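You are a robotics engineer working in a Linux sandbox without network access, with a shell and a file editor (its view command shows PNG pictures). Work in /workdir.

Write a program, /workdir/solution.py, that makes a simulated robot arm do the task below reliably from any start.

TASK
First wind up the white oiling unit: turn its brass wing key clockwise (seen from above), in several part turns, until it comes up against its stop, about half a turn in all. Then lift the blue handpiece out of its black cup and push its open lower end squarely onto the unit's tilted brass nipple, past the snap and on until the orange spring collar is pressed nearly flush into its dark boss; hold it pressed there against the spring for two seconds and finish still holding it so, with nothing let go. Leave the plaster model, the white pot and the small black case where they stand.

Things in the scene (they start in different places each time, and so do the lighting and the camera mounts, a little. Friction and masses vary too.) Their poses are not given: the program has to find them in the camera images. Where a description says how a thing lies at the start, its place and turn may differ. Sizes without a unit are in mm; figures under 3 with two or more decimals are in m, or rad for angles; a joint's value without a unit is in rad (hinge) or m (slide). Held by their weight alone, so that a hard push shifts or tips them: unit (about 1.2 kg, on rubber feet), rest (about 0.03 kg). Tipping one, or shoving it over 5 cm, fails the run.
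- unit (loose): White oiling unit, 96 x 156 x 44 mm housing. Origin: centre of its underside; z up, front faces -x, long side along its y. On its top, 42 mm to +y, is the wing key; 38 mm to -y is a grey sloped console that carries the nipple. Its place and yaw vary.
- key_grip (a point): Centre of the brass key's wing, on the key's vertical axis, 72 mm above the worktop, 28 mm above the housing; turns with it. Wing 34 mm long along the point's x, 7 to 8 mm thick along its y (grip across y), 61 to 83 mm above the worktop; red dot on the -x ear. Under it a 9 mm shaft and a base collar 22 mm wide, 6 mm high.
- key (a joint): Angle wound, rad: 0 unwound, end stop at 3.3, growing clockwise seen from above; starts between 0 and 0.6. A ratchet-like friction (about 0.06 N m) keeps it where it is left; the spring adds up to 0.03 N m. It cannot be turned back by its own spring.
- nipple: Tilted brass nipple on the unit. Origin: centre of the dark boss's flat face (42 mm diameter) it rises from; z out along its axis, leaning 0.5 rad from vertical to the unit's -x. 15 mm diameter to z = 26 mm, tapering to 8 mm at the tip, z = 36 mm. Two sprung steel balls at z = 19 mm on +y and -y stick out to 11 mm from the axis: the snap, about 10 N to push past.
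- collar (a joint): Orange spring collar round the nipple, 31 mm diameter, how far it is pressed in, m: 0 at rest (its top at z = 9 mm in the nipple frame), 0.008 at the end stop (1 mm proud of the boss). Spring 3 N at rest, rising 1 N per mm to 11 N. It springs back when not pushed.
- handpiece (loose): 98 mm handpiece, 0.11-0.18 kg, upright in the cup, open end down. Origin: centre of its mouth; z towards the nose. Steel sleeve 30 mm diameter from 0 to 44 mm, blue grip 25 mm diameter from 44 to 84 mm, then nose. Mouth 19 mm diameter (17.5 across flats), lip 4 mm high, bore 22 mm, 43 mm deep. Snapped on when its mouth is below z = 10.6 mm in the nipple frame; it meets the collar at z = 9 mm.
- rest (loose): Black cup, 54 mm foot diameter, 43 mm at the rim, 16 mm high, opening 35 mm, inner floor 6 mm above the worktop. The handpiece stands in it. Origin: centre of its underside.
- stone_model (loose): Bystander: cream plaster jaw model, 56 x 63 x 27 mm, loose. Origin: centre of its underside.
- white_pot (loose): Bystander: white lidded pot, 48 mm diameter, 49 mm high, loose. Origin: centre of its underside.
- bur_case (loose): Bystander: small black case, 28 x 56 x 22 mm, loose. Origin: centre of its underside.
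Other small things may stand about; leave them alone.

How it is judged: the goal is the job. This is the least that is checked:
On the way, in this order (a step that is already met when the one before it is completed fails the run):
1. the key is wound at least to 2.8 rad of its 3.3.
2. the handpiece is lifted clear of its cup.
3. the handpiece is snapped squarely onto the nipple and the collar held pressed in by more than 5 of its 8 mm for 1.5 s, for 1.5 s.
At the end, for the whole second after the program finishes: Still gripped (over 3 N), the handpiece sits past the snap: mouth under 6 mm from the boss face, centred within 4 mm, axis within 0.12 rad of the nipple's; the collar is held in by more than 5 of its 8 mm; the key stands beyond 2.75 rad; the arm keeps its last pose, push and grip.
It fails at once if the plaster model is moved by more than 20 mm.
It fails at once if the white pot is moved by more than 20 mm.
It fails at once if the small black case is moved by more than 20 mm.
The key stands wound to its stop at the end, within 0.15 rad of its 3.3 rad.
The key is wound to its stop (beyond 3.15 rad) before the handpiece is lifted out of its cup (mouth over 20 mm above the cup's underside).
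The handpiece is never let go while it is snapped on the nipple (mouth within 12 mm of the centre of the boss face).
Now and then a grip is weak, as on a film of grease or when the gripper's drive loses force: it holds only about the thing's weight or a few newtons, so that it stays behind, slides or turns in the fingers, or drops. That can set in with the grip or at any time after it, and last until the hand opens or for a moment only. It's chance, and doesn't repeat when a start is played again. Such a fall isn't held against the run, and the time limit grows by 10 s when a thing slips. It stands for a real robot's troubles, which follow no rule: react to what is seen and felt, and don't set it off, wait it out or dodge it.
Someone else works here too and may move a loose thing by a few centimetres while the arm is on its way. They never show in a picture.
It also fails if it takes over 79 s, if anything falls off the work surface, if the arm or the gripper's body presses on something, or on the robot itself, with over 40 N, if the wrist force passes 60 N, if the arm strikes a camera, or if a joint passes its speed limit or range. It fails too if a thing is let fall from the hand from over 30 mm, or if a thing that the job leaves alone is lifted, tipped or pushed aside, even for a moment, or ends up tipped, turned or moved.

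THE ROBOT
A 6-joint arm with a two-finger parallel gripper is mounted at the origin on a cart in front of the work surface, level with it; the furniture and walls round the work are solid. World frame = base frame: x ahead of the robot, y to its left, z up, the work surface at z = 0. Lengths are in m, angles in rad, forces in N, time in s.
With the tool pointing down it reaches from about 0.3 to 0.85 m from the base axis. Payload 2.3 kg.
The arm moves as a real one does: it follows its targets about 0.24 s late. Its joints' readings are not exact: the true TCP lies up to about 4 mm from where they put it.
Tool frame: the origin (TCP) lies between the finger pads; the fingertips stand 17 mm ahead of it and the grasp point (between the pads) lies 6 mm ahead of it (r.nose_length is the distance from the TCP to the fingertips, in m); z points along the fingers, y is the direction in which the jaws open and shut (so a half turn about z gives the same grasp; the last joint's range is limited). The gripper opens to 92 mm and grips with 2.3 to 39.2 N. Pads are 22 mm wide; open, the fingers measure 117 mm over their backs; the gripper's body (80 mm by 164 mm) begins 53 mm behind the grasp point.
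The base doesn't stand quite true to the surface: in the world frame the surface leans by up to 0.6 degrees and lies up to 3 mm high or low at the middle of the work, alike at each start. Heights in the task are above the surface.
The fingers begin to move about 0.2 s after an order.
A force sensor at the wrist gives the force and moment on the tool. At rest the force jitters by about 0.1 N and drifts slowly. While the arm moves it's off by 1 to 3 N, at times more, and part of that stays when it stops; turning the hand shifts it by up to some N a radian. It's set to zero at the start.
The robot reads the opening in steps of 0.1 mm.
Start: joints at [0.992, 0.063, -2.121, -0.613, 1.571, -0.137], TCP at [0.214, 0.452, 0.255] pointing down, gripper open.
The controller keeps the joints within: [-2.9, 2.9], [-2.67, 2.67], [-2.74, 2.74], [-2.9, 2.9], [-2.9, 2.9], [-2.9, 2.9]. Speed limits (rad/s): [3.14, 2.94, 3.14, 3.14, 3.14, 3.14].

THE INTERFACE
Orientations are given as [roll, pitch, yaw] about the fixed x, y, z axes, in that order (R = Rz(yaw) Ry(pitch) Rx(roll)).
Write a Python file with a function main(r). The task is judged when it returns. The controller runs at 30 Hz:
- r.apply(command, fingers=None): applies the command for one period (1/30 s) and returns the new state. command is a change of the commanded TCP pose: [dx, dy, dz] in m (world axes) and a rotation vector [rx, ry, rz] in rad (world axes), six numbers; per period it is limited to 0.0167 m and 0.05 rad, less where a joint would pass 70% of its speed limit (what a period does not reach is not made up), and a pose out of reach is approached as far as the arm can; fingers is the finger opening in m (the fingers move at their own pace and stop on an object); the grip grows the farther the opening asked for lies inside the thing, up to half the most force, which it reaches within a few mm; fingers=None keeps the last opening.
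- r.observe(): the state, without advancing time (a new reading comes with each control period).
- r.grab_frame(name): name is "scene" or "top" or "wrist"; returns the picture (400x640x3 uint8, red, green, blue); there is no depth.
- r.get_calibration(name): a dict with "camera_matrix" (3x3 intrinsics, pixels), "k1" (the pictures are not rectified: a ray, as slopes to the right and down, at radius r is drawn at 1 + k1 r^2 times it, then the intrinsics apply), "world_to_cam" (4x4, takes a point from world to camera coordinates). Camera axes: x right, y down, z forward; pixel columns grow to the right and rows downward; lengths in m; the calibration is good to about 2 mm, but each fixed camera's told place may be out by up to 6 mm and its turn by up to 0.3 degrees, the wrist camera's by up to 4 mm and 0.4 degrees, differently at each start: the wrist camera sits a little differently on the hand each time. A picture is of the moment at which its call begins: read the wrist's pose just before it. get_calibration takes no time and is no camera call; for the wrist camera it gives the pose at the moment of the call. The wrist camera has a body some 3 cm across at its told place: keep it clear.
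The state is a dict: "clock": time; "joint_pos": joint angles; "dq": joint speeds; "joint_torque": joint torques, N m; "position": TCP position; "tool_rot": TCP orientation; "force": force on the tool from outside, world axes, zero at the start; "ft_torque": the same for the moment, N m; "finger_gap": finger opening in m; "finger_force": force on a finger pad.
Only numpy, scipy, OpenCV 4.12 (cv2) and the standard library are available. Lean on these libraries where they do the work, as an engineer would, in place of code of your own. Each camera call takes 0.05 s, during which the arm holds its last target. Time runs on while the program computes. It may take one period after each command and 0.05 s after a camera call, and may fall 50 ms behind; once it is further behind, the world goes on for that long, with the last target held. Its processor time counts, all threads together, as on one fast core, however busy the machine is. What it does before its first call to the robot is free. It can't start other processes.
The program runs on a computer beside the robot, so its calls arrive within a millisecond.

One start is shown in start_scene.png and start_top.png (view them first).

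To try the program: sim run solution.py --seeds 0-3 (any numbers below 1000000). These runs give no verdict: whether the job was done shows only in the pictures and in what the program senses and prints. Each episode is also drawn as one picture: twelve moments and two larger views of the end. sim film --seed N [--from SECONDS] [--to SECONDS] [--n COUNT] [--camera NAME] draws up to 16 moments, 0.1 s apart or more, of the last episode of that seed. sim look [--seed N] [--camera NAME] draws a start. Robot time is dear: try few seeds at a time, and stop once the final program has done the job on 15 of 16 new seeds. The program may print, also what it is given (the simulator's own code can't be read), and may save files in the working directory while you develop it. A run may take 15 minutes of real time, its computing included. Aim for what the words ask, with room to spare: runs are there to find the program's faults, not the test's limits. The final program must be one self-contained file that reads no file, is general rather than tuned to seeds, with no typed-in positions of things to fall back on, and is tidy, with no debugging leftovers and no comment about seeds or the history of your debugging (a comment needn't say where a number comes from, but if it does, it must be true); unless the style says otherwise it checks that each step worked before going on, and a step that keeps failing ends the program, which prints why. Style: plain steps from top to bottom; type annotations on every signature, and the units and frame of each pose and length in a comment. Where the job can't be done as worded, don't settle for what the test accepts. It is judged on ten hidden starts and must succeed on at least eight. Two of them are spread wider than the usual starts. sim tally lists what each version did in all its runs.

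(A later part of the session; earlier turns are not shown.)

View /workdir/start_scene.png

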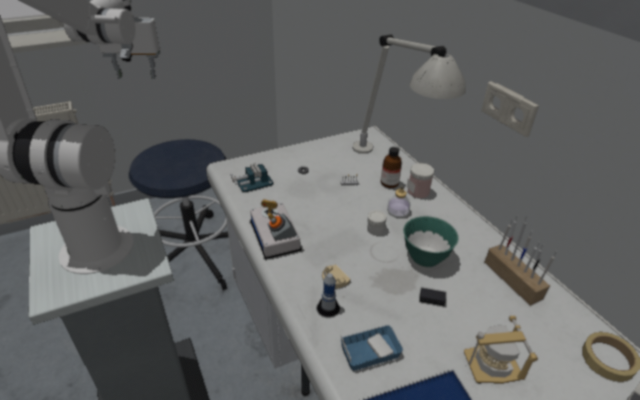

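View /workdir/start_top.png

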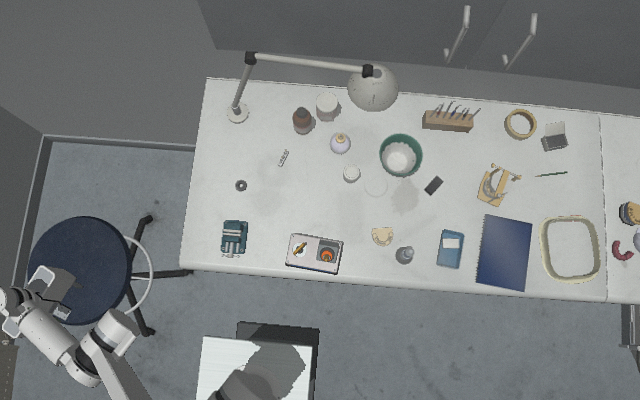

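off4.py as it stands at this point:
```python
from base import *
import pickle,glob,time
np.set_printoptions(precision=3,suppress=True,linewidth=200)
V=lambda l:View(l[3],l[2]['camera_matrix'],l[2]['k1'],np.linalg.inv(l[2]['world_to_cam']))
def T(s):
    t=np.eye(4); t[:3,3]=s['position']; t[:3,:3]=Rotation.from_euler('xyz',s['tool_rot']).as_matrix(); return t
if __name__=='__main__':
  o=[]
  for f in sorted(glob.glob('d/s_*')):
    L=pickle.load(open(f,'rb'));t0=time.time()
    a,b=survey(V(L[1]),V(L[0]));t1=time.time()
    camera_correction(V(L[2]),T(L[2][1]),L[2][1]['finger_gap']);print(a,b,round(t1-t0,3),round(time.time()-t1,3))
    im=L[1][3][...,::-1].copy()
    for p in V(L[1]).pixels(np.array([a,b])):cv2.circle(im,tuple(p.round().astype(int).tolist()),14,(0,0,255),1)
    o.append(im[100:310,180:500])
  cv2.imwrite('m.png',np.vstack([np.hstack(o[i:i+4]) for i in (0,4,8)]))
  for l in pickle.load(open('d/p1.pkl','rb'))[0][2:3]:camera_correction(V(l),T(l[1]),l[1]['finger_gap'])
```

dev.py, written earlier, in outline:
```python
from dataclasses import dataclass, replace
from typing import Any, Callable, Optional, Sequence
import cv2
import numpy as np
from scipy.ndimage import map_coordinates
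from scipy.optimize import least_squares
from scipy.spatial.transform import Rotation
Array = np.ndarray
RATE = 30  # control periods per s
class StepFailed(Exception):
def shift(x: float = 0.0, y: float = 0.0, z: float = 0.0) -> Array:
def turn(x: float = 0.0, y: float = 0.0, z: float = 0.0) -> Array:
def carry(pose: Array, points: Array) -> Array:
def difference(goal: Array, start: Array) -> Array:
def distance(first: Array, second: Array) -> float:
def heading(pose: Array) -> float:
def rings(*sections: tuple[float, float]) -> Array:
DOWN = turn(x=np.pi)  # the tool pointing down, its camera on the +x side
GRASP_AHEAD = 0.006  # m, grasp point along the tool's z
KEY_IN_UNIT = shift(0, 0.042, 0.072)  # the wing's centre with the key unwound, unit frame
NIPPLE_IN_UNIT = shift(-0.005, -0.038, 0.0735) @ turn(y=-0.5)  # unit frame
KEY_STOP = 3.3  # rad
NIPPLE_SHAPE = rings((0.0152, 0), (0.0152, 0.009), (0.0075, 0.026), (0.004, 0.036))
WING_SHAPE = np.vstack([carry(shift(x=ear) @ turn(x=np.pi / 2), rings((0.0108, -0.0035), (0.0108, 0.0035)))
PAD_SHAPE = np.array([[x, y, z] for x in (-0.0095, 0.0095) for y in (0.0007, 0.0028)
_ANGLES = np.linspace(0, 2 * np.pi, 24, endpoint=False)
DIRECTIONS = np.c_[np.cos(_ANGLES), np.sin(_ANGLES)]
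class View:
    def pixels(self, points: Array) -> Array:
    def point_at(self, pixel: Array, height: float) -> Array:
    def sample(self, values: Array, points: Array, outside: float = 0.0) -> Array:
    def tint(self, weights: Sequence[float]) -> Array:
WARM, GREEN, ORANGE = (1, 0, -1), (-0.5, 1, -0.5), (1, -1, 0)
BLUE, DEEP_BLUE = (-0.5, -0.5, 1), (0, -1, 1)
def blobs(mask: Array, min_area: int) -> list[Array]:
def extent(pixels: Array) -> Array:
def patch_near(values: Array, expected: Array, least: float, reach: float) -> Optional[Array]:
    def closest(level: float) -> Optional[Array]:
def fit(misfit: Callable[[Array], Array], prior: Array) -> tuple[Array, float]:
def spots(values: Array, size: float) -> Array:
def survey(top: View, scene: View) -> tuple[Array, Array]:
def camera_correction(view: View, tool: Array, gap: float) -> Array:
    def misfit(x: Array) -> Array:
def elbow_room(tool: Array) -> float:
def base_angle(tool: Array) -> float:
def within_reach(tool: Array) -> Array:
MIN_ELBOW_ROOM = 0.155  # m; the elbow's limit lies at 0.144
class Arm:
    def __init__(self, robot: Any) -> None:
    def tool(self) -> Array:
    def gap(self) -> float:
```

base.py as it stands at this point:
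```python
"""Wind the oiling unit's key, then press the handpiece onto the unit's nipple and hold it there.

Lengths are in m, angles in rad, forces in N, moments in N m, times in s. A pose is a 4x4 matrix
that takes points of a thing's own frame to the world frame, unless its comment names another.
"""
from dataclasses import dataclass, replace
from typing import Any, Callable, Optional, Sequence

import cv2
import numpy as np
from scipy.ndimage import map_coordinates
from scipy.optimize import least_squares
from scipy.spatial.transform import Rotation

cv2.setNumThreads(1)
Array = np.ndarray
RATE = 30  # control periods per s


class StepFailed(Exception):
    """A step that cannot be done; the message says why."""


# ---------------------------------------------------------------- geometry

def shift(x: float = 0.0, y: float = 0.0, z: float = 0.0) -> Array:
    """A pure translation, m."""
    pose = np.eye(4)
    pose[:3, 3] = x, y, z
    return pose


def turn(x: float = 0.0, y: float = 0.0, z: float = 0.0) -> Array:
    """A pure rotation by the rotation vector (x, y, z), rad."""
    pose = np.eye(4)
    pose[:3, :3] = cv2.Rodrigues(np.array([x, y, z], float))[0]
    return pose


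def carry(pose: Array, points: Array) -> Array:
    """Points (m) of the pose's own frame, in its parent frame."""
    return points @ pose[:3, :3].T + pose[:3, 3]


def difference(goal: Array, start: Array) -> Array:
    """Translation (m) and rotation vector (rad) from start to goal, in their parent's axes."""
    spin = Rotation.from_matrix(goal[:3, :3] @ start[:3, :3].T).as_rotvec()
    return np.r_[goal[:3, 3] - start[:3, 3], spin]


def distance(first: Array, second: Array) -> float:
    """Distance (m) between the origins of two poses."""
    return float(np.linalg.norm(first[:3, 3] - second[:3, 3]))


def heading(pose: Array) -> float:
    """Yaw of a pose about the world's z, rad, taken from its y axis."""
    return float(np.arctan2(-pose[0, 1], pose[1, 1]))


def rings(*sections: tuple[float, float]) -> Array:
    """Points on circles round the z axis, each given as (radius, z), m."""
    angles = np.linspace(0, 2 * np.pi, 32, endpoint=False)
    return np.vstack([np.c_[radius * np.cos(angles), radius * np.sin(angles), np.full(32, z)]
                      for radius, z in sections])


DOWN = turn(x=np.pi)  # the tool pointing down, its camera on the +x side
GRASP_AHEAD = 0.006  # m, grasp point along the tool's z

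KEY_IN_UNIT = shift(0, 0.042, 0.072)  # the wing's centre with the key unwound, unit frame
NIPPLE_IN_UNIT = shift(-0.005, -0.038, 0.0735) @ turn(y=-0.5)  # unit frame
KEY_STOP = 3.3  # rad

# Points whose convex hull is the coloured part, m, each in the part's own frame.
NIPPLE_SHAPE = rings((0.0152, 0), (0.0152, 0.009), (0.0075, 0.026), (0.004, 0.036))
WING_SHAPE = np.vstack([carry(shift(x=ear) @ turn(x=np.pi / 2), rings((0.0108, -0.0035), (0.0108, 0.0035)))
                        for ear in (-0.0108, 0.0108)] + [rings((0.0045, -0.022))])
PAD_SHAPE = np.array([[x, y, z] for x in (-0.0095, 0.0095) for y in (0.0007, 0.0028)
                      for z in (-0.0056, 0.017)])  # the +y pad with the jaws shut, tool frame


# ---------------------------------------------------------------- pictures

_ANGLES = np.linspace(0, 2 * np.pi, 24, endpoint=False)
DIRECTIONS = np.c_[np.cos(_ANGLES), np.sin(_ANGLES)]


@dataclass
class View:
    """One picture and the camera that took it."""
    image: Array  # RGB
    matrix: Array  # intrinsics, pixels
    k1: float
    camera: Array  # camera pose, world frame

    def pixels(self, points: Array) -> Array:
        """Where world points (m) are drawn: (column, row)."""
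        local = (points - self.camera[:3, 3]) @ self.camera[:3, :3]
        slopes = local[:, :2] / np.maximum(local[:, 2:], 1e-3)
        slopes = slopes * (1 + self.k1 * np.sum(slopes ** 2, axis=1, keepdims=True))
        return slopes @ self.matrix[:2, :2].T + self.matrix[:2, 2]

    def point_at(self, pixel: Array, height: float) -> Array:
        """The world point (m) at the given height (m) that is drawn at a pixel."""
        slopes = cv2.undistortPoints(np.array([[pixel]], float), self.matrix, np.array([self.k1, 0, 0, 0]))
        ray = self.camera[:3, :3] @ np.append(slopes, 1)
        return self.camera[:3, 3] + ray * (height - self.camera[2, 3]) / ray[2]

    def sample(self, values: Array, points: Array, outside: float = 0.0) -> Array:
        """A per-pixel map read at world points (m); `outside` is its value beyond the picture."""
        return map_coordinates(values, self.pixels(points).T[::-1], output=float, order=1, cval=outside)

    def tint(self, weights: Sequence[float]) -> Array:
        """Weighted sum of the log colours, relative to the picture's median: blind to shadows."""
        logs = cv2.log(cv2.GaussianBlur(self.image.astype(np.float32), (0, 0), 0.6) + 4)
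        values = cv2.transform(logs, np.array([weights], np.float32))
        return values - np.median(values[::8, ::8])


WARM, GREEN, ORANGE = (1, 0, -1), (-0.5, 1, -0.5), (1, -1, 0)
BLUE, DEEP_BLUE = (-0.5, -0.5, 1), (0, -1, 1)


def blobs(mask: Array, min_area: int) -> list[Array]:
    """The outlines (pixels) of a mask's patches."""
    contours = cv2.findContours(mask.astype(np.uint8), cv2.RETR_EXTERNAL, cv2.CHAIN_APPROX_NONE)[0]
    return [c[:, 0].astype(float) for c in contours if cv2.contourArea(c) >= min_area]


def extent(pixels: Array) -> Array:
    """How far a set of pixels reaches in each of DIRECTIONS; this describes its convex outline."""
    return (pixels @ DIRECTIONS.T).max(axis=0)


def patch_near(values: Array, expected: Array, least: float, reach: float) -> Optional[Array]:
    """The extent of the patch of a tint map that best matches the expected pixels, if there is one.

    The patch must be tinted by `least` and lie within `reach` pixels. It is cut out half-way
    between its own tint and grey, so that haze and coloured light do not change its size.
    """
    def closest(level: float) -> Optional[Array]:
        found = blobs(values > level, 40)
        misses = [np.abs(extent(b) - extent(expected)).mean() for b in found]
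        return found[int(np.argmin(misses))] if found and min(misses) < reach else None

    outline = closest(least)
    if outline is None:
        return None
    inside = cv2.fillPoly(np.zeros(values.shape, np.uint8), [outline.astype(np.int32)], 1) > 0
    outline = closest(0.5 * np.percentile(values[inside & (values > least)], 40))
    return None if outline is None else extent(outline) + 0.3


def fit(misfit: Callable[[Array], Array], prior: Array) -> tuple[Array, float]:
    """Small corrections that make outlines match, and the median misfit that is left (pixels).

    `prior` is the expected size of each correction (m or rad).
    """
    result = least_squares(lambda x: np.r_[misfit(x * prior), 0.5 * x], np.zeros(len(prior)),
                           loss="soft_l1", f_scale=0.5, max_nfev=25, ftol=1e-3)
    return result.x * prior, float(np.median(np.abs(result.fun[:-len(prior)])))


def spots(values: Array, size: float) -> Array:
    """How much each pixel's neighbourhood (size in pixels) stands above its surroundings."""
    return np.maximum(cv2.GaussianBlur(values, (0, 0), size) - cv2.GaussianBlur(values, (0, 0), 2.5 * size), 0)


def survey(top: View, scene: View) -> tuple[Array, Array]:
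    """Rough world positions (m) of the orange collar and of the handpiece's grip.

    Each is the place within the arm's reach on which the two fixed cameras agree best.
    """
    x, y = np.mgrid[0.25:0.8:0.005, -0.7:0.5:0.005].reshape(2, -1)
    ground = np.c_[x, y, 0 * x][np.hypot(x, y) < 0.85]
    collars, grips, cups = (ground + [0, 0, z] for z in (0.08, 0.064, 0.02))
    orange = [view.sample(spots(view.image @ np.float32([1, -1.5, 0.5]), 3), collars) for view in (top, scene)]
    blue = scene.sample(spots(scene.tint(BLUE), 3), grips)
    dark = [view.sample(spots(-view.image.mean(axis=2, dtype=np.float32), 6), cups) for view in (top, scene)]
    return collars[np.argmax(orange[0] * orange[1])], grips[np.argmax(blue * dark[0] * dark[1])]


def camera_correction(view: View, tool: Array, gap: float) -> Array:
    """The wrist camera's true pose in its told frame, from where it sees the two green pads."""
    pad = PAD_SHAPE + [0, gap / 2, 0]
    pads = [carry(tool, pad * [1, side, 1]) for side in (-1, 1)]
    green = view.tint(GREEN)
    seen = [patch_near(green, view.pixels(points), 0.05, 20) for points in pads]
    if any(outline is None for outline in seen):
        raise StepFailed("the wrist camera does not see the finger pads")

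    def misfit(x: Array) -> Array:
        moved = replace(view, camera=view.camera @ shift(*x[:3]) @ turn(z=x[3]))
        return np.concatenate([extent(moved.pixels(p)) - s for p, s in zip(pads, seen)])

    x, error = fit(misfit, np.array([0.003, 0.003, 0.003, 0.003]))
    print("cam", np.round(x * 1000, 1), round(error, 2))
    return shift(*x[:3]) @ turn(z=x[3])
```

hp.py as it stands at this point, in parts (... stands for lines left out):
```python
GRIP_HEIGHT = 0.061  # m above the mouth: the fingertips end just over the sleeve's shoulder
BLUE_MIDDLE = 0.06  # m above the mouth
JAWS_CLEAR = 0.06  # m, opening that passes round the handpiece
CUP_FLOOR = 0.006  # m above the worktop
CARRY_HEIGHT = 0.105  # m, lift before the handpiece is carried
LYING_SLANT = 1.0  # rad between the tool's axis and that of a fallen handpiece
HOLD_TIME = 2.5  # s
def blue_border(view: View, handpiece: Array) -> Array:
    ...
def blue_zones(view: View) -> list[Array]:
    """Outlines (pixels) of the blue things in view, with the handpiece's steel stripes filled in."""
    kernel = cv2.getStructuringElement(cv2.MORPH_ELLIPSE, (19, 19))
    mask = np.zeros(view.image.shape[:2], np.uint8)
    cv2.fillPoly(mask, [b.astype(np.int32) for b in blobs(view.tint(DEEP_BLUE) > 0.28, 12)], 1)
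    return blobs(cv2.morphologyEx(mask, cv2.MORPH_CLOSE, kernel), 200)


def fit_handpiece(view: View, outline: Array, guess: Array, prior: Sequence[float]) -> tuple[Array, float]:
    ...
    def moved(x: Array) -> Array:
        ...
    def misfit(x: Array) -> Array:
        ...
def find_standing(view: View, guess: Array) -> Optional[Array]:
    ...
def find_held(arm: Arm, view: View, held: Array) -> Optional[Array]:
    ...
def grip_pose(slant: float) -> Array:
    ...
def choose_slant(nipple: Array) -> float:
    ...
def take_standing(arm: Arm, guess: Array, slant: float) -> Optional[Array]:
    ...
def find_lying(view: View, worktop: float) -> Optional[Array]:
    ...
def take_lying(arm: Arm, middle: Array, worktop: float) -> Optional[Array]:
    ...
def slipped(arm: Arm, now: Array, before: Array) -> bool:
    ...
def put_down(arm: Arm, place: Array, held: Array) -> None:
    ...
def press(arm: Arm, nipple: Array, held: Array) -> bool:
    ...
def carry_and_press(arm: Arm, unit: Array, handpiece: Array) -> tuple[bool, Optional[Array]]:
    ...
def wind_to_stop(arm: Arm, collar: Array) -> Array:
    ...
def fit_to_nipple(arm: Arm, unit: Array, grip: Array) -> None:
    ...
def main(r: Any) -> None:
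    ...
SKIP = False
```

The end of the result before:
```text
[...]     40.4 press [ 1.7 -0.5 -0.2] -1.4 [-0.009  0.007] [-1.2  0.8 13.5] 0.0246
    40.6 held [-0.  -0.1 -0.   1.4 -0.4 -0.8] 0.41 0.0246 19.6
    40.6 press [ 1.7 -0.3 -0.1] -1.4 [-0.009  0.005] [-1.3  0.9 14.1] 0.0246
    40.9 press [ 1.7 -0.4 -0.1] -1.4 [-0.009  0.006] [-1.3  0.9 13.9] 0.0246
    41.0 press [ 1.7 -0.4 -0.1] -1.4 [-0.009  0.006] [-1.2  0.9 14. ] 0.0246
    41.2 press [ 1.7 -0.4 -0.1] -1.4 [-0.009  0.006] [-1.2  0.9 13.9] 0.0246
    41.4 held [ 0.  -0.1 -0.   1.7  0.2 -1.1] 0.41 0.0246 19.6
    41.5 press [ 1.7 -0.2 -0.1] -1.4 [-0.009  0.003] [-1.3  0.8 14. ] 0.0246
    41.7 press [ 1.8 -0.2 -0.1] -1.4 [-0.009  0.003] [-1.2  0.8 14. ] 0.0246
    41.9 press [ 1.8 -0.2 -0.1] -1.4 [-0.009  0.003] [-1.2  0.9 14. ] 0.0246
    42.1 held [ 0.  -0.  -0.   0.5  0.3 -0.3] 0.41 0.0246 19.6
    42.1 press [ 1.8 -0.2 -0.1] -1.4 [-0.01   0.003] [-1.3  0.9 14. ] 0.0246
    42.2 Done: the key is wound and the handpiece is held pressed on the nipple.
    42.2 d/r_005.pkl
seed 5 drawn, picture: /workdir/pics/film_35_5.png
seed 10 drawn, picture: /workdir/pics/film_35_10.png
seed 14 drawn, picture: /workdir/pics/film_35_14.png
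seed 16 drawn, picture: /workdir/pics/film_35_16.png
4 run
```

```bash
cd /workdir; python3 -c "
import pickle,cv2,numpy as np
g=lambda k,i:pickle.load(open(f'd/r_00{k}.pkl','rb'))[0][i][3][...,::-1]
cv2.imwrite('m.png',np.vstack([np.hstack([g(3,10),g(4,10)]),np.hstack([g(6,12),g(6,15)]),np.hstack([g(6,-1),g(5,-1)])]))"
```

View /workdir/m.png

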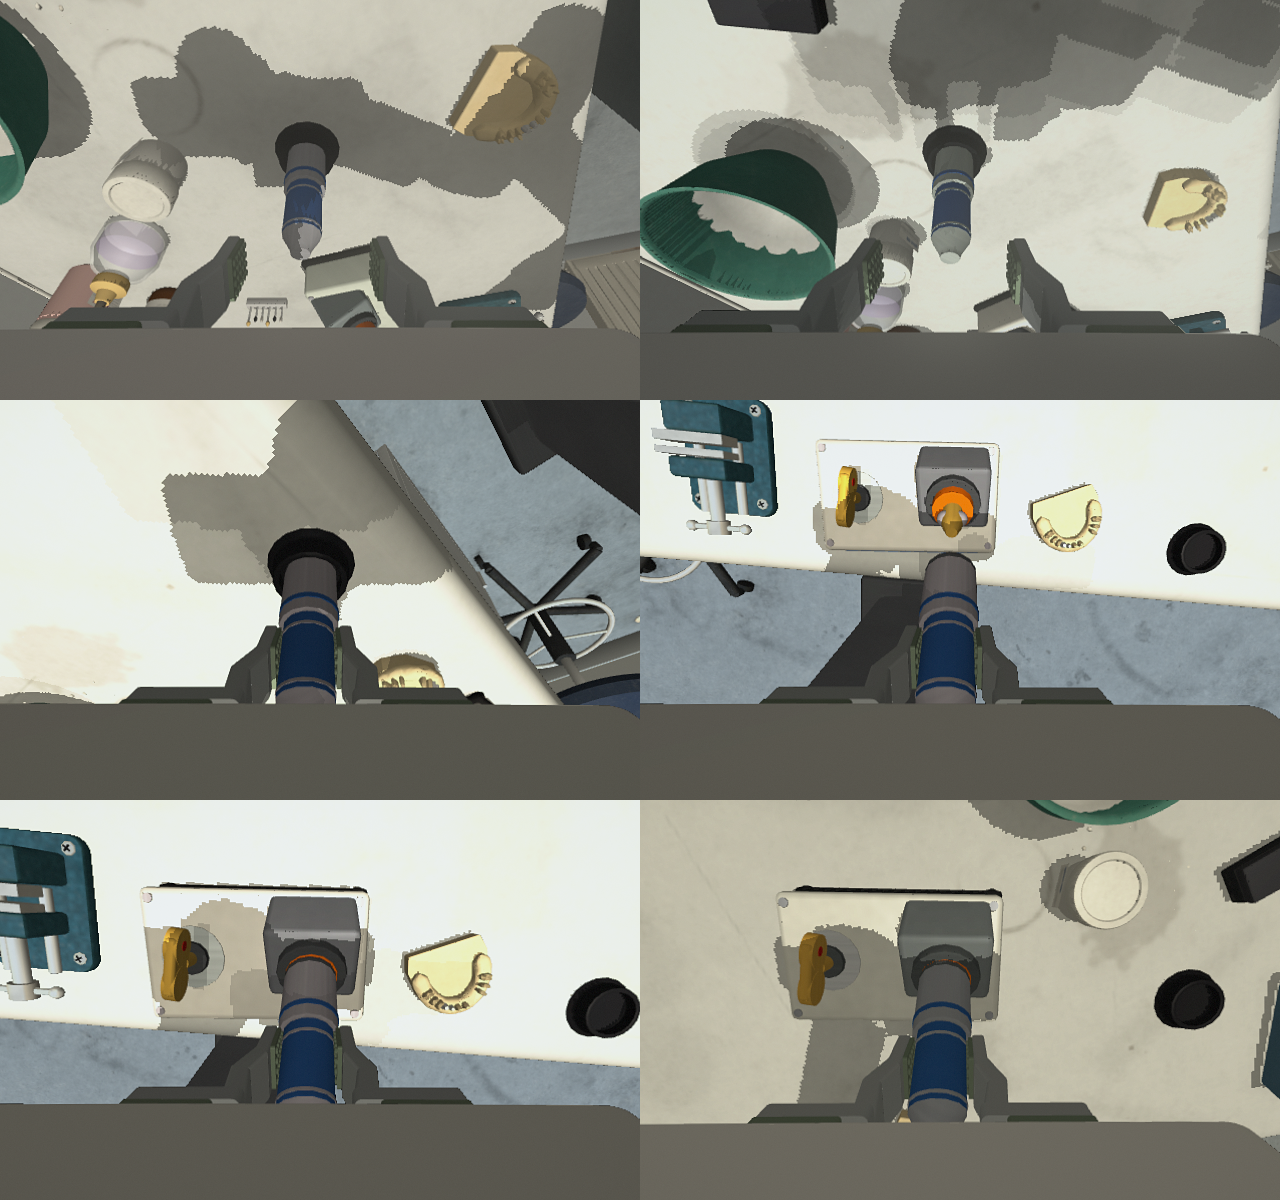

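```bash
cd /workdir; python3 -c "
from off4 import *
o=[]
for k,i in ((3,10),(4,10),(6,10),(6,15),(5,-1),(1,-3)):
  v=V(pickle.load(open(f'd/r_00{k}.pkl','rb'))[0][i]);c=lambda x:cv2.resize(x[110:330,260:360],None,fx=2,fy=2,interpolation=cv2.INTER_NEAREST)
  g=lambda t:np.dstack([np.clip(t,0,255).astype(np.uint8)]*3)
  f=cv2.GaussianBlur(v.image.astype(np.float32),(0,0),.6);body=np.median(f[350:390,250:390].reshape(-1,3),0);f=f/body*body.mean()
  print(body,v.image[210,305],v.image[150,305])
  o.append(np.vstack([c(v.image[...,::-1]),c(g(v.tint((0,-1,1))*400)),c(g(v.tint((-1,0,1))*200)),c(g((f[...,2]-f[...,1])*6))]))
cv2.imwrite('m.png',np.hstack(o))"
```

View /workdir/m.png

```text
[102.916  99.621  92.801] [58 70 93] [85 84 81]
[86.945 86.422 80.976] [60 71 86] [89 91 85]
[83.361 82.06  73.754] [16 36 57] [78 74 74]
[89.139 86.885 78.31 ] [84 81 83] [142 135 119]
[106.503 103.193  93.252] [81 82 77] [60 61 58]
[130.336 128.391 122.949] [ 26  62 109] [154 151 148]
```

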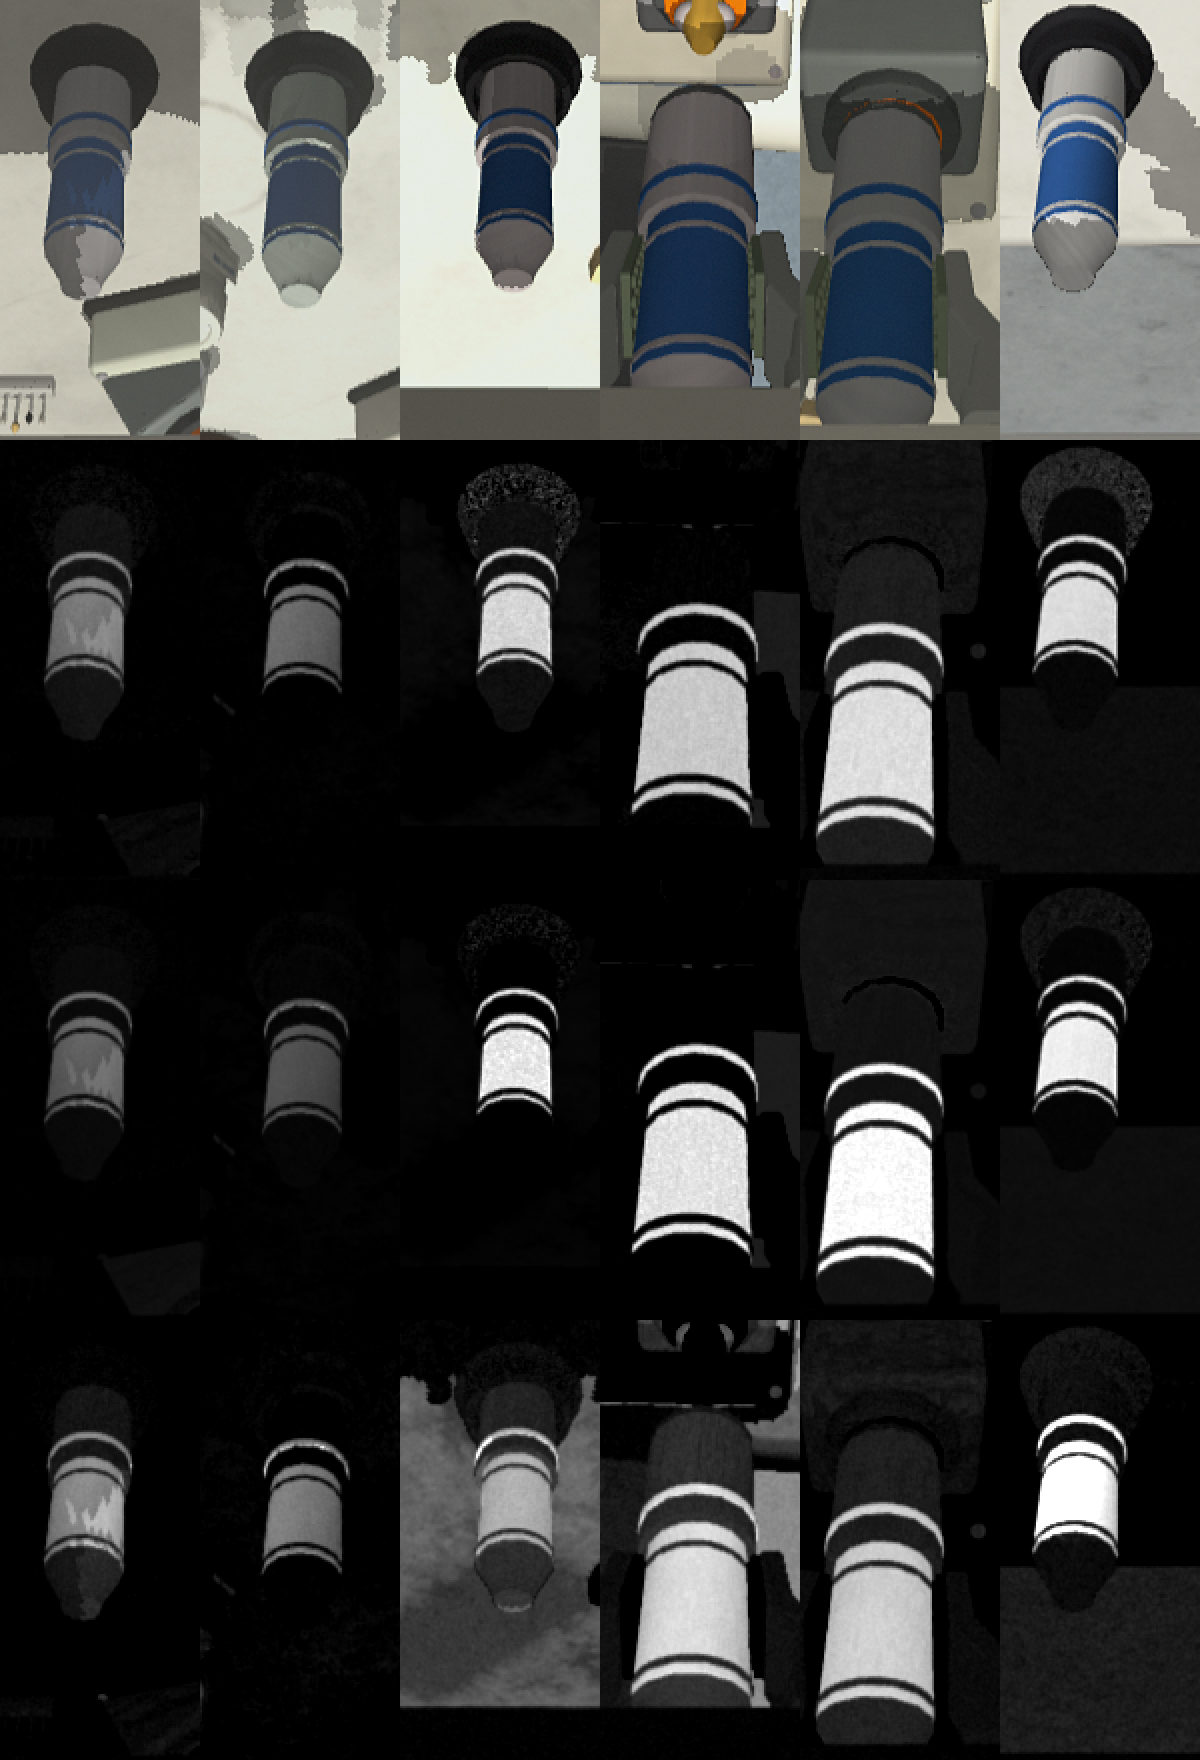

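```bash
cd /workdir; python3 - <<'E'
s=open('base.py').read()
s=s.replace('''        """Weighted sum of the log colours, relative to the picture's median: blind to shadows."""
        logs = cv2.log(cv2.GaussianBlur(self.image.astype(np.float32), (0, 0), 0.6) + 4)
''','''        """Weighted sum of the log colours, relative to the picture's median: blind to shadow and haze."""
        smooth = cv2.GaussianBlur(self.image.astype(np.float32), (0, 0), 0.6)
        haze = min(float(np.percentile(smooth[::4, ::4], 0.1)), 45.0)
        logs = cv2.log(np.maximum(smooth - haze, 0) + 14)
''')
open('base.py','w').write(s)
s=open('hp.py').read()
s=s.replace('''    mask = np.zeros(view.image.shape[:2], np.uint8)
    cv2.fillPoly(mask, [b.astype(np.int32) for b in blobs(view.tint(DEEP_BLUE) > 0.28, 12)], 1)
''','''    blue = view.tint(DEEP_BLUE)
    strongest = cv2.dilate(cv2.blur(blue, (7, 7)), np.ones((71, 71), np.uint8))
    mask = np.zeros(blue.shape, np.uint8)
    cv2.fillPoly(mask, [b.astype(np.int32) for b in blobs(blue > np.maximum(0.5 * strongest, 0.14), 12)], 1)
''')
open('hp.py','w').write(s)
E
cat base.py arm.py key.py hp.py wrap.py > dev.py; cat > off8.py <<'E'
from dev import *
from off4 import V,T
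import pickle,time
o=[]
for k in (3,4,5,6):
    log,tr=pickle.load(open(f'd/r_00{k}.pkl','rb'))
    fix=camera_correction(V(log[0]),T(log[0][1]),log[0][1]['finger_gap']);c,g=survey(V(log[1]),V(log[2]))
    v=V(log[3]);v.camera=v.camera@fix;u,a=find_unit(v,c,.3)
    p=lambda P:np.array([P])
    print('warm wing',v.sample(v.tint(WARM),p(key_pose(u,a)[:3,3]+[0,0,.008])),'orange',v.tint(ORANGE).max(), 'wing orange',v.sample(v.tint(ORANGE),p(key_pose(u,a)[:3,3]+[0,0,.008])))
    for l in log[10:(11 if k<5 else 12)]:
        v=V(l);v.camera=v.camera@fix;t=time.time();find_standing(v,shift(g[0],g[1],u[2,3]+.006));print(time.time()-t,v.tint(DEEP_BLUE)[200:215,300:312].mean())
    o.append(np.hstack([np.clip(V(log[3]).tint(WARM)*200,0,255),np.clip(V(log[10]).tint(DEEP_BLUE)*400,0,255)]))
cv2.imwrite('m.png',np.vstack(o).astype(np.uint8))
E
python3 off8.py; python3 -c "
from off4 import *
for f in sorted(glob.glob('d/s_*')):
    L=pickle.load(open(f,'rb'));camera_correction(V(L[2]),T(L[2][1]),L[2][1]['finger_gap']);print(survey(V(L[1]),V(L[0])))"
```

View /workdir/m.png

```text
cam [ 0.7 -2.6  2.7  2.3] 0.24
unit [ 0.574 -0.011 -0.002] 0.027 0.088 0.22
warm wing [1.035] orange 0.90366864 wing orange [0.267]
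standing [ 0.554 -0.225  0.005] [0.001 0.002] 0.48
0.043308258056640625 0.38912833
cam [ 2.2 -3.3  4.1  0.7] 0.22
unit [ 0.614 -0.034 -0.002] 0.267 0.543 0.23
warm wing [1.05] orange 0.8234627 wing orange [0.181]
standing [ 0.574 -0.325  0.004] [0.002 0.001] 0.4
0.0358889102935791 0.2972048
cam [ 4.1 -2.3  0.1  2.1] 0.27
unit [ 0.608 -0.222 -0.002] -0.225 0.328 0.16
warm wing [1.081] orange 1.232203 wing orange [0.254]
standing [ 0.513 -0.441  0.004] [0.003 0.002] 0.51
0.039159536361694336 0.5691391
standing [ 0.512 -0.442  0.004] [0.002 0.003] 0.57
0.03836846351623535 0.1838838
cam [ 0.5  2.5  1.9 -2.2] 0.31
unit [ 0.423 -0.068 -0.001] 0.089 0.416 0.17
warm wing [1.186] orange 1.3970556 wing orange [0.277]
standing [ 0.398 -0.346  0.005] [0.003 0.001] 0.67
0.038573265075683594 0.5141965
standing [ 0.398 -0.347  0.005] [0.007 0.002] 0.66
0.04586935043334961 0.2680231
cam [ 0.4 -1.5  5.4  2.7] 0.28
(array([ 0.545, -0.09 ,  0.08 ]), array([ 0.49 , -0.415,  0.064]))
cam [ 2.7 -1.8  3.1 -3.5] 0.22
(array([ 0.44, -0.19,  0.08]), array([ 0.43 , -0.4  ,  0.064]))
cam [-0.1 -1.   3.6  1. ] 0.22
(array([ 0.465, -0.13 ,  0.08 ]), array([ 0.44 , -0.41 ,  0.064]))
cam [ 2.7 -1.2  3.3  3.5] 0.26
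(array([ 0.515, -0.15 ,  0.08 ]), array([ 0.46 , -0.425,  0.064]))
cam [ 1.8 -0.1  5.2 -0.1] 0.26
(array([ 0.49 , -0.215,  0.08 ]), array([ 0.405, -0.415,  0.064]))
cam [ 4.1 -2.3  0.1  2.1] 0.27
(array([ 0.6  , -0.255,  0.08 ]), array([ 0.515, -0.44 ,  0.064]))
cam [ 0.1 -3.3  0.5 -1.9] 0.25
(array([ 0.41, -0.18,  0.08]), array([ 0.45 , -0.46 ,  0.064]))
cam [-0.5 -1.1  4.1  0.5] 0.23
(array([ 0.53, -0.14,  0.08]), array([ 0.49 , -0.415,  0.064]))
cam [ 5.2 -0.8  5.4  1.5] 0.18
(array([ 0.605, -0.165,  0.08 ]), array([ 0.54 , -0.42 ,  0.064]))
cam [ 0.7 -2.6  2.8  2.3] 0.26
(array([ 0.57 , -0.045,  0.08 ]), array([ 0.55 , -0.22 ,  0.064]))
cam [ 2.2 -3.3  4.1  0.6] 0.23
(array([ 0.605, -0.07 ,  0.08 ]), array([ 0.575, -0.325,  0.064]))
cam [ 2.   0.7  5.5 -3.5] 0.21
(array([ 0.64 , -0.215,  0.08 ]), array([ 0.575, -0.42 ,  0.064]))
```

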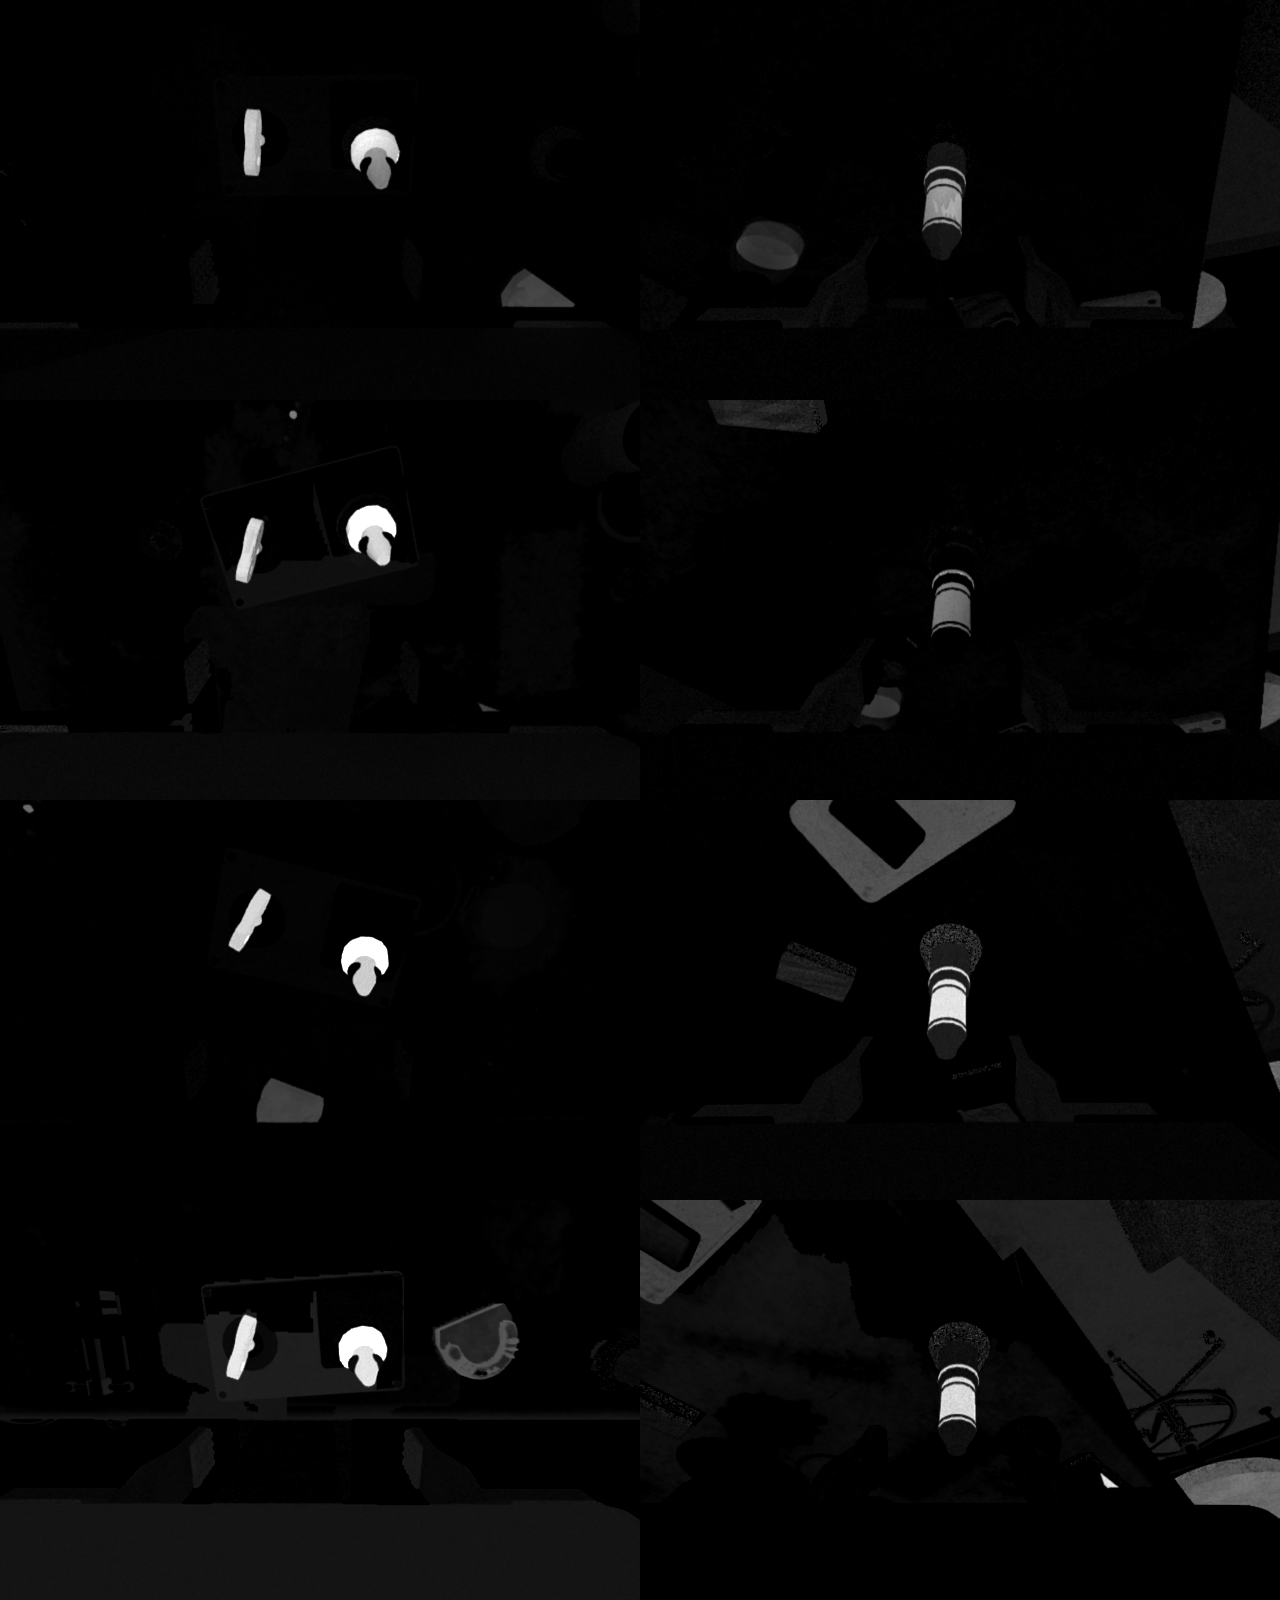

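```bash
cd /workdir; sed -i 's/values\[inside & (values > least)\], 40)/values[inside \& (values > least)], 25)/' base.py; cat base.py arm.py key.py hp.py wrap.py > dev.py; sim run dev.py --seeds 14,16,20-25 > out.txt; cat > show.py <<'E'
import sys
L=open('out.txt').read().split('\n');inp=False
for i,l in enumerate(L):
    w=l.split()
    if len(w)>1 and w[1]=='press' : 
        inp=True
        if i+1<len(L) and (' press ' in L[i+1] or ' held ' in L[i+1] and ' press ' in L[i+2]): continue
    elif len(w)>1 and w[1]=='held' and inp and ' press ' in L[i+1]: continue
    else: inp=False
    if 'drawn' in l or (len(w)>1 and w[1] in sys.argv[1:]): continue
    print(l)
E
python3 show.py cam stop
```

```text
seed 14: ran (42.22 s, 0.08 s of it while the program computed)
  peaks (forces smoothed over 0.04 s; joint_speed as a share of its limit): {'wrist_N': 13.48, 'joint_speed': 0.42}
  printed:
    2.9 unit [ 0.5736 -0.0113 -0.0017] 0.027 0.088 0.19
    4.2 key [ 0.4 -0.5 -0.1  5.4] 0.093 0.04
    8.1 key [ 0.  -0.3  0.5 -7. ] 1.155 0.15
    11.5 key [  0.2   0.4  -0.3 -13.7] 2.214 0.19
    15.4 key [-0.3  0.  -0.1  5.7] 2.22 0.22
    19.9 key [  0.2  -0.1   0.3 -89.8] 3.32 0.13
    21.7 unit [ 0.5736 -0.0111 -0.0014] 0.028 3.317 0.16
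    24.2 standing [ 0.5539 -0.225   0.0046] [0.001 0.002] 0.56
    25.8 standing [ 0.5538 -0.2253  0.0043] [0.004 0.004] 0.48
    27.0 held [ 0.5  0.1  1.9  2.2 30.9 -1.2] 0.44 0.0246 19.6
    27.8 held [ 0.1 -0.   0.3  0.1  4.2 -0.1] 0.41 0.0246 19.6
    29.2 held [ 0.   0.   0.2 -0.3  2.3  0.2] 0.38 0.0246 19.6
    31.7 held [-0.5 -0.4  0.2  3.8 -6.2 -2.3] 0.41 0.0246 19.6
    31.7 unit [ 0.5733 -0.0107 -0.0017] 0.029 3.32 0.21
    40.7 press [ 2.1 -0.   0.6] -0.5 [-0.007  0.003] [-1.5  0.7 14.5] 0.0246
    40.8 Done: the key is wound and the handpiece is held pressed on the nipple.
    40.8 d/r_007.pkl
seed 16: ran (42.57 s, 0.08 s of it while the program computed)
  peaks (forces smoothed over 0.04 s; joint_speed as a share of its limit): {'wrist_N': 12.64, 'joint_speed': 0.43}; upsets: ['unit was moved 20 mm at 2.0 s']
  printed:
    3.1 unit [ 0.6136 -0.0339 -0.0016] 0.266 0.558 0.21
    4.4 key [  0.5  -0.3  -0.4 -10.6] 0.548 0.19
    8.2 key [  0.5  -0.1   0.5 -10. ] 1.455 0.24
    11.5 key [ 0.2  0.  -0.  -6.8] 2.37 0.15
    15.3 key [-0.1  0.2 -0.1 -5.1] 2.365 0.13
    19.8 key [  0.2   0.3   0.2 -86.8] 3.323 0.14
    21.5 unit [ 0.6136 -0.0336 -0.0013] 0.261 3.319 0.19
    24.1 standing [ 0.5738 -0.3242  0.0034] [0.002 0.   ] 0.44
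    25.7 standing [ 0.5735 -0.3249  0.0033] [0.007 0.005] 0.55
    26.9 held [ 0.6  0.4  1.1 -4.  24.3  2.2] 0.4 0.0246 19.6
    27.7 held [ 0.1  0.   0.2 -0.6  3.7  0.3] 0.44 0.0246 19.6
    29.1 held [-0.3 -0.1  0.2  1.3 -2.1 -0.8] 0.38 0.0246 19.6
    31.9 held [ 0.1  0.   0.  -0.3  2.5  0.1] 0.35 0.0246 19.6
    31.9 unit [ 0.6131 -0.0334 -0.0018] 0.26 3.319 0.16
    41.1 press [ 1.8 -0.3 -0.1] -1.3 [-0.007  0.002] [-1.   1.1 13.7] 0.0246
    41.2 Done: the key is wound and the handpiece is held pressed on the nipple.
    41.2 d/r_010.pkl
seed 20: ran (42.98 s, 0.07 s of it while the program computed)
  peaks (forces smoothed over 0.04 s; joint_speed as a share of its limit): {'wrist_N': 14.4, 'joint_speed': 0.43}; upsets: ['unit was moved 26 mm at 2.0 s']
  printed:
    3.2 unit [ 4.839e-01 -1.240e-01 -2.000e-04] 0.157 0.078 0.19
    4.5 key [ 0.6 -0.4  0.1 -8.8] 0.069 0.15
    8.4 key [ 0.4 -0.4  0.  -9. ] 1.137 0.11
    11.8 key [-0.4  0.  -0.1 -5.8] 2.212 0.13
    15.7 key [ 0.2  0.6  0.  -6.1] 2.206 0.07
    20.1 key [  0.5  -0.2   0.4 -64.7] 3.322 0.15
    21.9 unit [ 0.4838 -0.1234 -0.0009] 0.157 3.322 0.24
    24.6 standing [ 0.5446 -0.4205  0.0044] [ 0.001 -0.001] 0.4
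    26.2 standing [ 0.5441 -0.421   0.0043] [ 0.003 -0.001] 0.37
    27.4 held [ 0.4  0.5  1.4 -3.9 20.9  2.1] 0.36 0.0246 19.6
    28.2 held [ 0.1 -0.1  0.3  1.   4.  -0.6] 0.4 0.0246 19.6
    29.6 held [ 0.   0.1  0.1 -1.4  2.1  0.8] 0.38 0.0246 19.6
    32.4 held [-0.1  0.  -0.3 -0.7 -3.5  0.4] 0.42 0.0246 19.6
    32.4 unit [ 0.4834 -0.1232 -0.0006] 0.154 3.318 0.22
    41.4 press [ 2.  -0.2  1.1] -0.1 [-0.001 -0.005] [-1.3  1.5 14.3] 0.0246
    41.6 held [-0.   0.   0.  -0.4  0.3  0.2] 0.41 0.0246 19.6
    41.6 Done: the key is wound and the handpiece is held pressed on the nipple.
    41.6 d/r_008.pkl
seed 21: ran (43.31 s, 0.06 s of it while the program computed)
  peaks (forces smoothed over 0.04 s; joint_speed as a share of its limit): {'wrist_N': 12.27, 'joint_speed': 0.42}
  printed:
    3.3 unit [ 0.5435 -0.1391 -0.0014] 0.315 0.019 0.14
    4.5 key [-0.  -0.3 -1.   1.5] 0.02 0.16
    8.4 key [  0.6   0.6   0.9 -31.5] 1.083 0.15
    11.8 key [  0.5   0.2   0.1 -17.1] 2.173 0.11
    15.7 key [-0.3 -0.2 -1.1  1.7] 2.175 0.14
    20.4 key [   0.2    0.2    1.2 -111.7] 3.315 0.15
    22.0 unit [ 0.5435 -0.1383 -0.0017] 0.313 3.31 0.17
    24.8 standing [ 0.508  -0.4542  0.0033] [0.002 0.001] 0.55
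    26.4 standing [ 0.5073 -0.4551  0.0039] [0.009 0.007] 0.59
    27.6 held [ 0.6  0.3  1.3 -4.7 24.6  2.6] 0.46 0.0246 19.6
    28.4 held [ 0.1  0.1  0.5 -1.8  7.1  1. ] 0.45 0.0246 19.6
    29.8 held [-0.  -0.   0.1  0.   1.5 -0. ] 0.46 0.0246 19.6
    32.8 held [-0.1  0.   0.1 -0.3 -0.9  0.2] 0.45 0.0246 19.6
    32.8 unit [ 0.543  -0.1379 -0.0023] 0.316 3.321 0.17
    41.7 press [ 2.  -1.   0.7] -0.6 [-0.011  0.003] [-0.2  0.9 13.5] 0.0246
    41.9 held [ 0.  -0.   0.1  0.4  2.2 -0.2] 0.34 0.0246 19.6
    42.0 Done: the key is wound and the handpiece is held pressed on the nipple.
    42.0 d/r_009.pkl
seed 22: ran (43.54 s, 0.09 s of it while the program computed)
  peaks (forces smoothed over 0.04 s; joint_speed as a share of its limit): {'wrist_N': 13.17, 'joint_speed': 0.42}
  printed:
    3.2 unit [ 0.5342 -0.1176 -0.0016] 0.128 0.29 0.18
    4.5 key [ 0.2 -0.4 -0.1  1.7] 0.291 0.18
    8.3 key [  0.5   0.2  -0.  -16.6] 1.277 0.15
    11.7 key [  0.3  -0.2   0.1 -18.4] 2.27 0.13
    15.6 key [-0.3 -0.1 -0.5 -9.1] 2.261 0.18
    20.1 key [ 2.000e-01  1.000e-01  7.000e-01 -1.024e+02] 3.316 0.13
    21.8 unit [ 0.5345 -0.1175 -0.0014] 0.126 3.311 0.12
    24.4 standing [ 0.5538 -0.3216  0.0029] [0.003 0.   ] 0.67
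    25.4 standing [ 0.5533 -0.3218  0.003 ] [0.006 0.003] 0.55
    27.0 standing [ 0.5531 -0.3225  0.0035] [0.011 0.005] 0.52
    28.2 held [ 0.4  0.3  0.6 -2.7 16.   1.5] 0.43 0.0246 19.6
    28.9 held [ 0.2  0.   0.3 -0.4  6.3  0.2] 0.33 0.0246 19.6
    30.4 held [-0.   0.   0.3 -1.   2.3  0.6] 0.33 0.0246 19.6
    33.1 held [ 0.   0.1  0.1 -1.1  3.1  0.6] 0.34 0.0246 19.6
    33.1 unit [ 0.534  -0.1169 -0.0019] 0.128 3.319 0.21
    42.1 press [ 1.5 -0.6  0.6] -0.6 [-0.008 -0.   ] [-0.7  1.6 14.2] 0.0246
    42.1 Done: the key is wound and the handpiece is held pressed on the nipple.
    42.1 d/r_011.pkl
seed 23: ran (42.38 s, 0.07 s of it while the program computed)
  peaks (forces smoothed over 0.04 s; joint_speed as a share of its limit): {'wrist_N': 13.19, 'joint_speed': 0.42}; upsets: ['unit was moved 27 mm at 1.8 s']
  printed:
    3.0 unit [ 0.6082  0.005  -0.0021] 0.034 0.502 0.2
    4.4 key [ 0.4 -0.3 -0.1  0.9] 0.503 0.05
    8.1 key [  0.9  -0.3   0.9 -19.6] 1.416 0.13
    12.0 key [-0.2 -0.1 -0.5 -6.1] 1.41 0.09
    15.8 key [  0.3   0.4   0.5 -12.3] 2.343 0.11
    19.8 key [ -0.3   0.2  -0.1 -78.7] 3.323 0.12
    21.5 unit [ 0.6081  0.0052 -0.0018] 0.03 3.32 0.17
    24.3 standing [ 0.5654 -0.3625  0.0036] [0.001 0.001] 0.57
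    26.0 standing [ 0.565  -0.3634  0.0036] [0.006 0.001] 0.42
    27.2 held [ 0.6  0.4  1.  -5.1 21.7  2.8] 0.42 0.0246 19.6
    28.0 held [ 1.4 -0.2  2.6  2.5  3.7 -1.4] 0.36 0.0246 19.6
    29.4 held [ 0.1 -0.1  0.3  0.6  3.8 -0.4] 0.38 0.0246 19.6
    32.1 held [-0.  -0.   0.1  0.   0.6 -0. ] 0.38 0.0246 19.6
    32.1 unit [ 0.6076  0.0056 -0.0028] 0.032 3.32 0.14
    40.8 press [1.7 0.3 0.6] -0.5 [-0.011 -0.   ] [-1.6  0.5 13.5] 0.0246
    41.0 Done: the key is wound and the handpiece is held pressed on the nipple.
    41.0 d/r_012.pkl
seed 24: ran (43.03 s, 0.07 s of it while the program computed)
  peaks (forces smoothed over 0.04 s; joint_speed as a share of its limit): {'wrist_N': 12.78, 'joint_speed': 0.42}; upsets: ['unit was moved 35 mm at 2.4 s']
  printed:
    3.5 unit [ 0.5381 -0.206  -0.0027] 0.023 0.363 0.31
    4.8 key [ 0.  -0.1  0.3 -3.3] 0.36 0.12
    8.6 key [  0.5  -0.    0.5 -19.4] 1.32 0.13
    11.9 key [  0.2  -0.2   0.2 -14.5] 2.295 0.11
    15.8 key [-0.5 -0.1 -0.4 -9.1] 2.286 0.12
    20.4 key [  0.2   0.2   0.6 -99. ] 3.32 0.09
    22.1 unit [ 0.5381 -0.2056 -0.0014] 0.022 3.311 0.17
    24.8 standing [ 0.5585 -0.4167  0.0035] [ 0.003 -0.   ] 0.71
    26.5 standing [ 0.558  -0.4171  0.0038] [0.006 0.001] 0.4
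    27.7 held [ 0.8 -0.1  0.7  1.3 20.7 -0.7] 0.45 0.0246 19.6
    28.5 held [-0.2  0.   0.4 -0.8 -1.9  0.4] 0.49 0.0246 19.6
    29.9 held [-0.   0.3  0.1 -4.2  2.   2.4] 0.36 0.0246 19.6
    32.6 held [ 0.1 -0.1  0.3  1.3  6.9 -0.8] 0.46 0.0246 19.6
    32.6 unit [ 0.538  -0.2052 -0.0017] 0.022 3.322 0.22
    41.6 press [ 1.9 -0.5  1. ] -0.2 [-0.004 -0.001] [-0.9  1.5 13.9] 0.0246
    41.7 Done: the key is wound and the handpiece is held pressed on the nipple.
    41.7 d/r_013.pkl
seed 25: ran (43.54 s, 0.06 s of it while the program computed)
  peaks (forces smoothed over 0.04 s; joint_speed as a share of its limit): {'wrist_N': 14.93, 'joint_speed': 0.43}
  printed:
    3.1 unit [ 0.4959 -0.094  -0.0007] -0.316 0.044 0.21
    4.5 key [ 0.4 -0.8 -0.2 -0.7] 0.043 0.11
    8.4 key [ 0.  -0.2  0.  -2.5] 1.127 0.13
    12.2 key [-0.4 -0.5 -1.8 -7.1] 1.12 0.16
    16.2 key [  0.4   0.7   1.7 -34.9] 2.175 0.12
    20.3 key [  0.    0.8   0.2 -78.1] 3.324 0.11
    22.2 unit [ 0.4957 -0.0928 -0.0006] -0.325 3.316 0.18
    24.9 standing [ 0.5127 -0.3558  0.005 ] [0.001 0.001] 0.41
    25.8 standing [ 0.5129 -0.3555  0.0046] [0.003 0.001] 0.43
    27.4 standing [ 0.5129 -0.3552  0.0042] [0.006 0.004] 0.61
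    28.7 held [ 1.1 -0.1  0.7  2.4 28.3 -1.3] 0.43 0.0246 19.6
    29.4 held [ 0.1 -0.   0.3 -0.4  6.   0.3] 0.51 0.0246 19.6
    30.9 held [ 0.   0.   0.2 -0.4  3.2  0.2] 0.53 0.0246 19.6
    33.3 held [-0.  -0.1  0.1  1.4  0.2 -0.8] 0.51 0.0246 19.6
    33.3 unit [ 0.4957 -0.0924 -0.0014] -0.322 3.318 0.21
    42.0 press [1.9 0.4 1.7] 0.7 [ 0.003 -0.001] [-1.7  0.3 15.4] 0.0246
    42.2 Done: the key is wound and the handpiece is held pressed on the nipple.
    42.2 d/r_014.pkl
8 run
```

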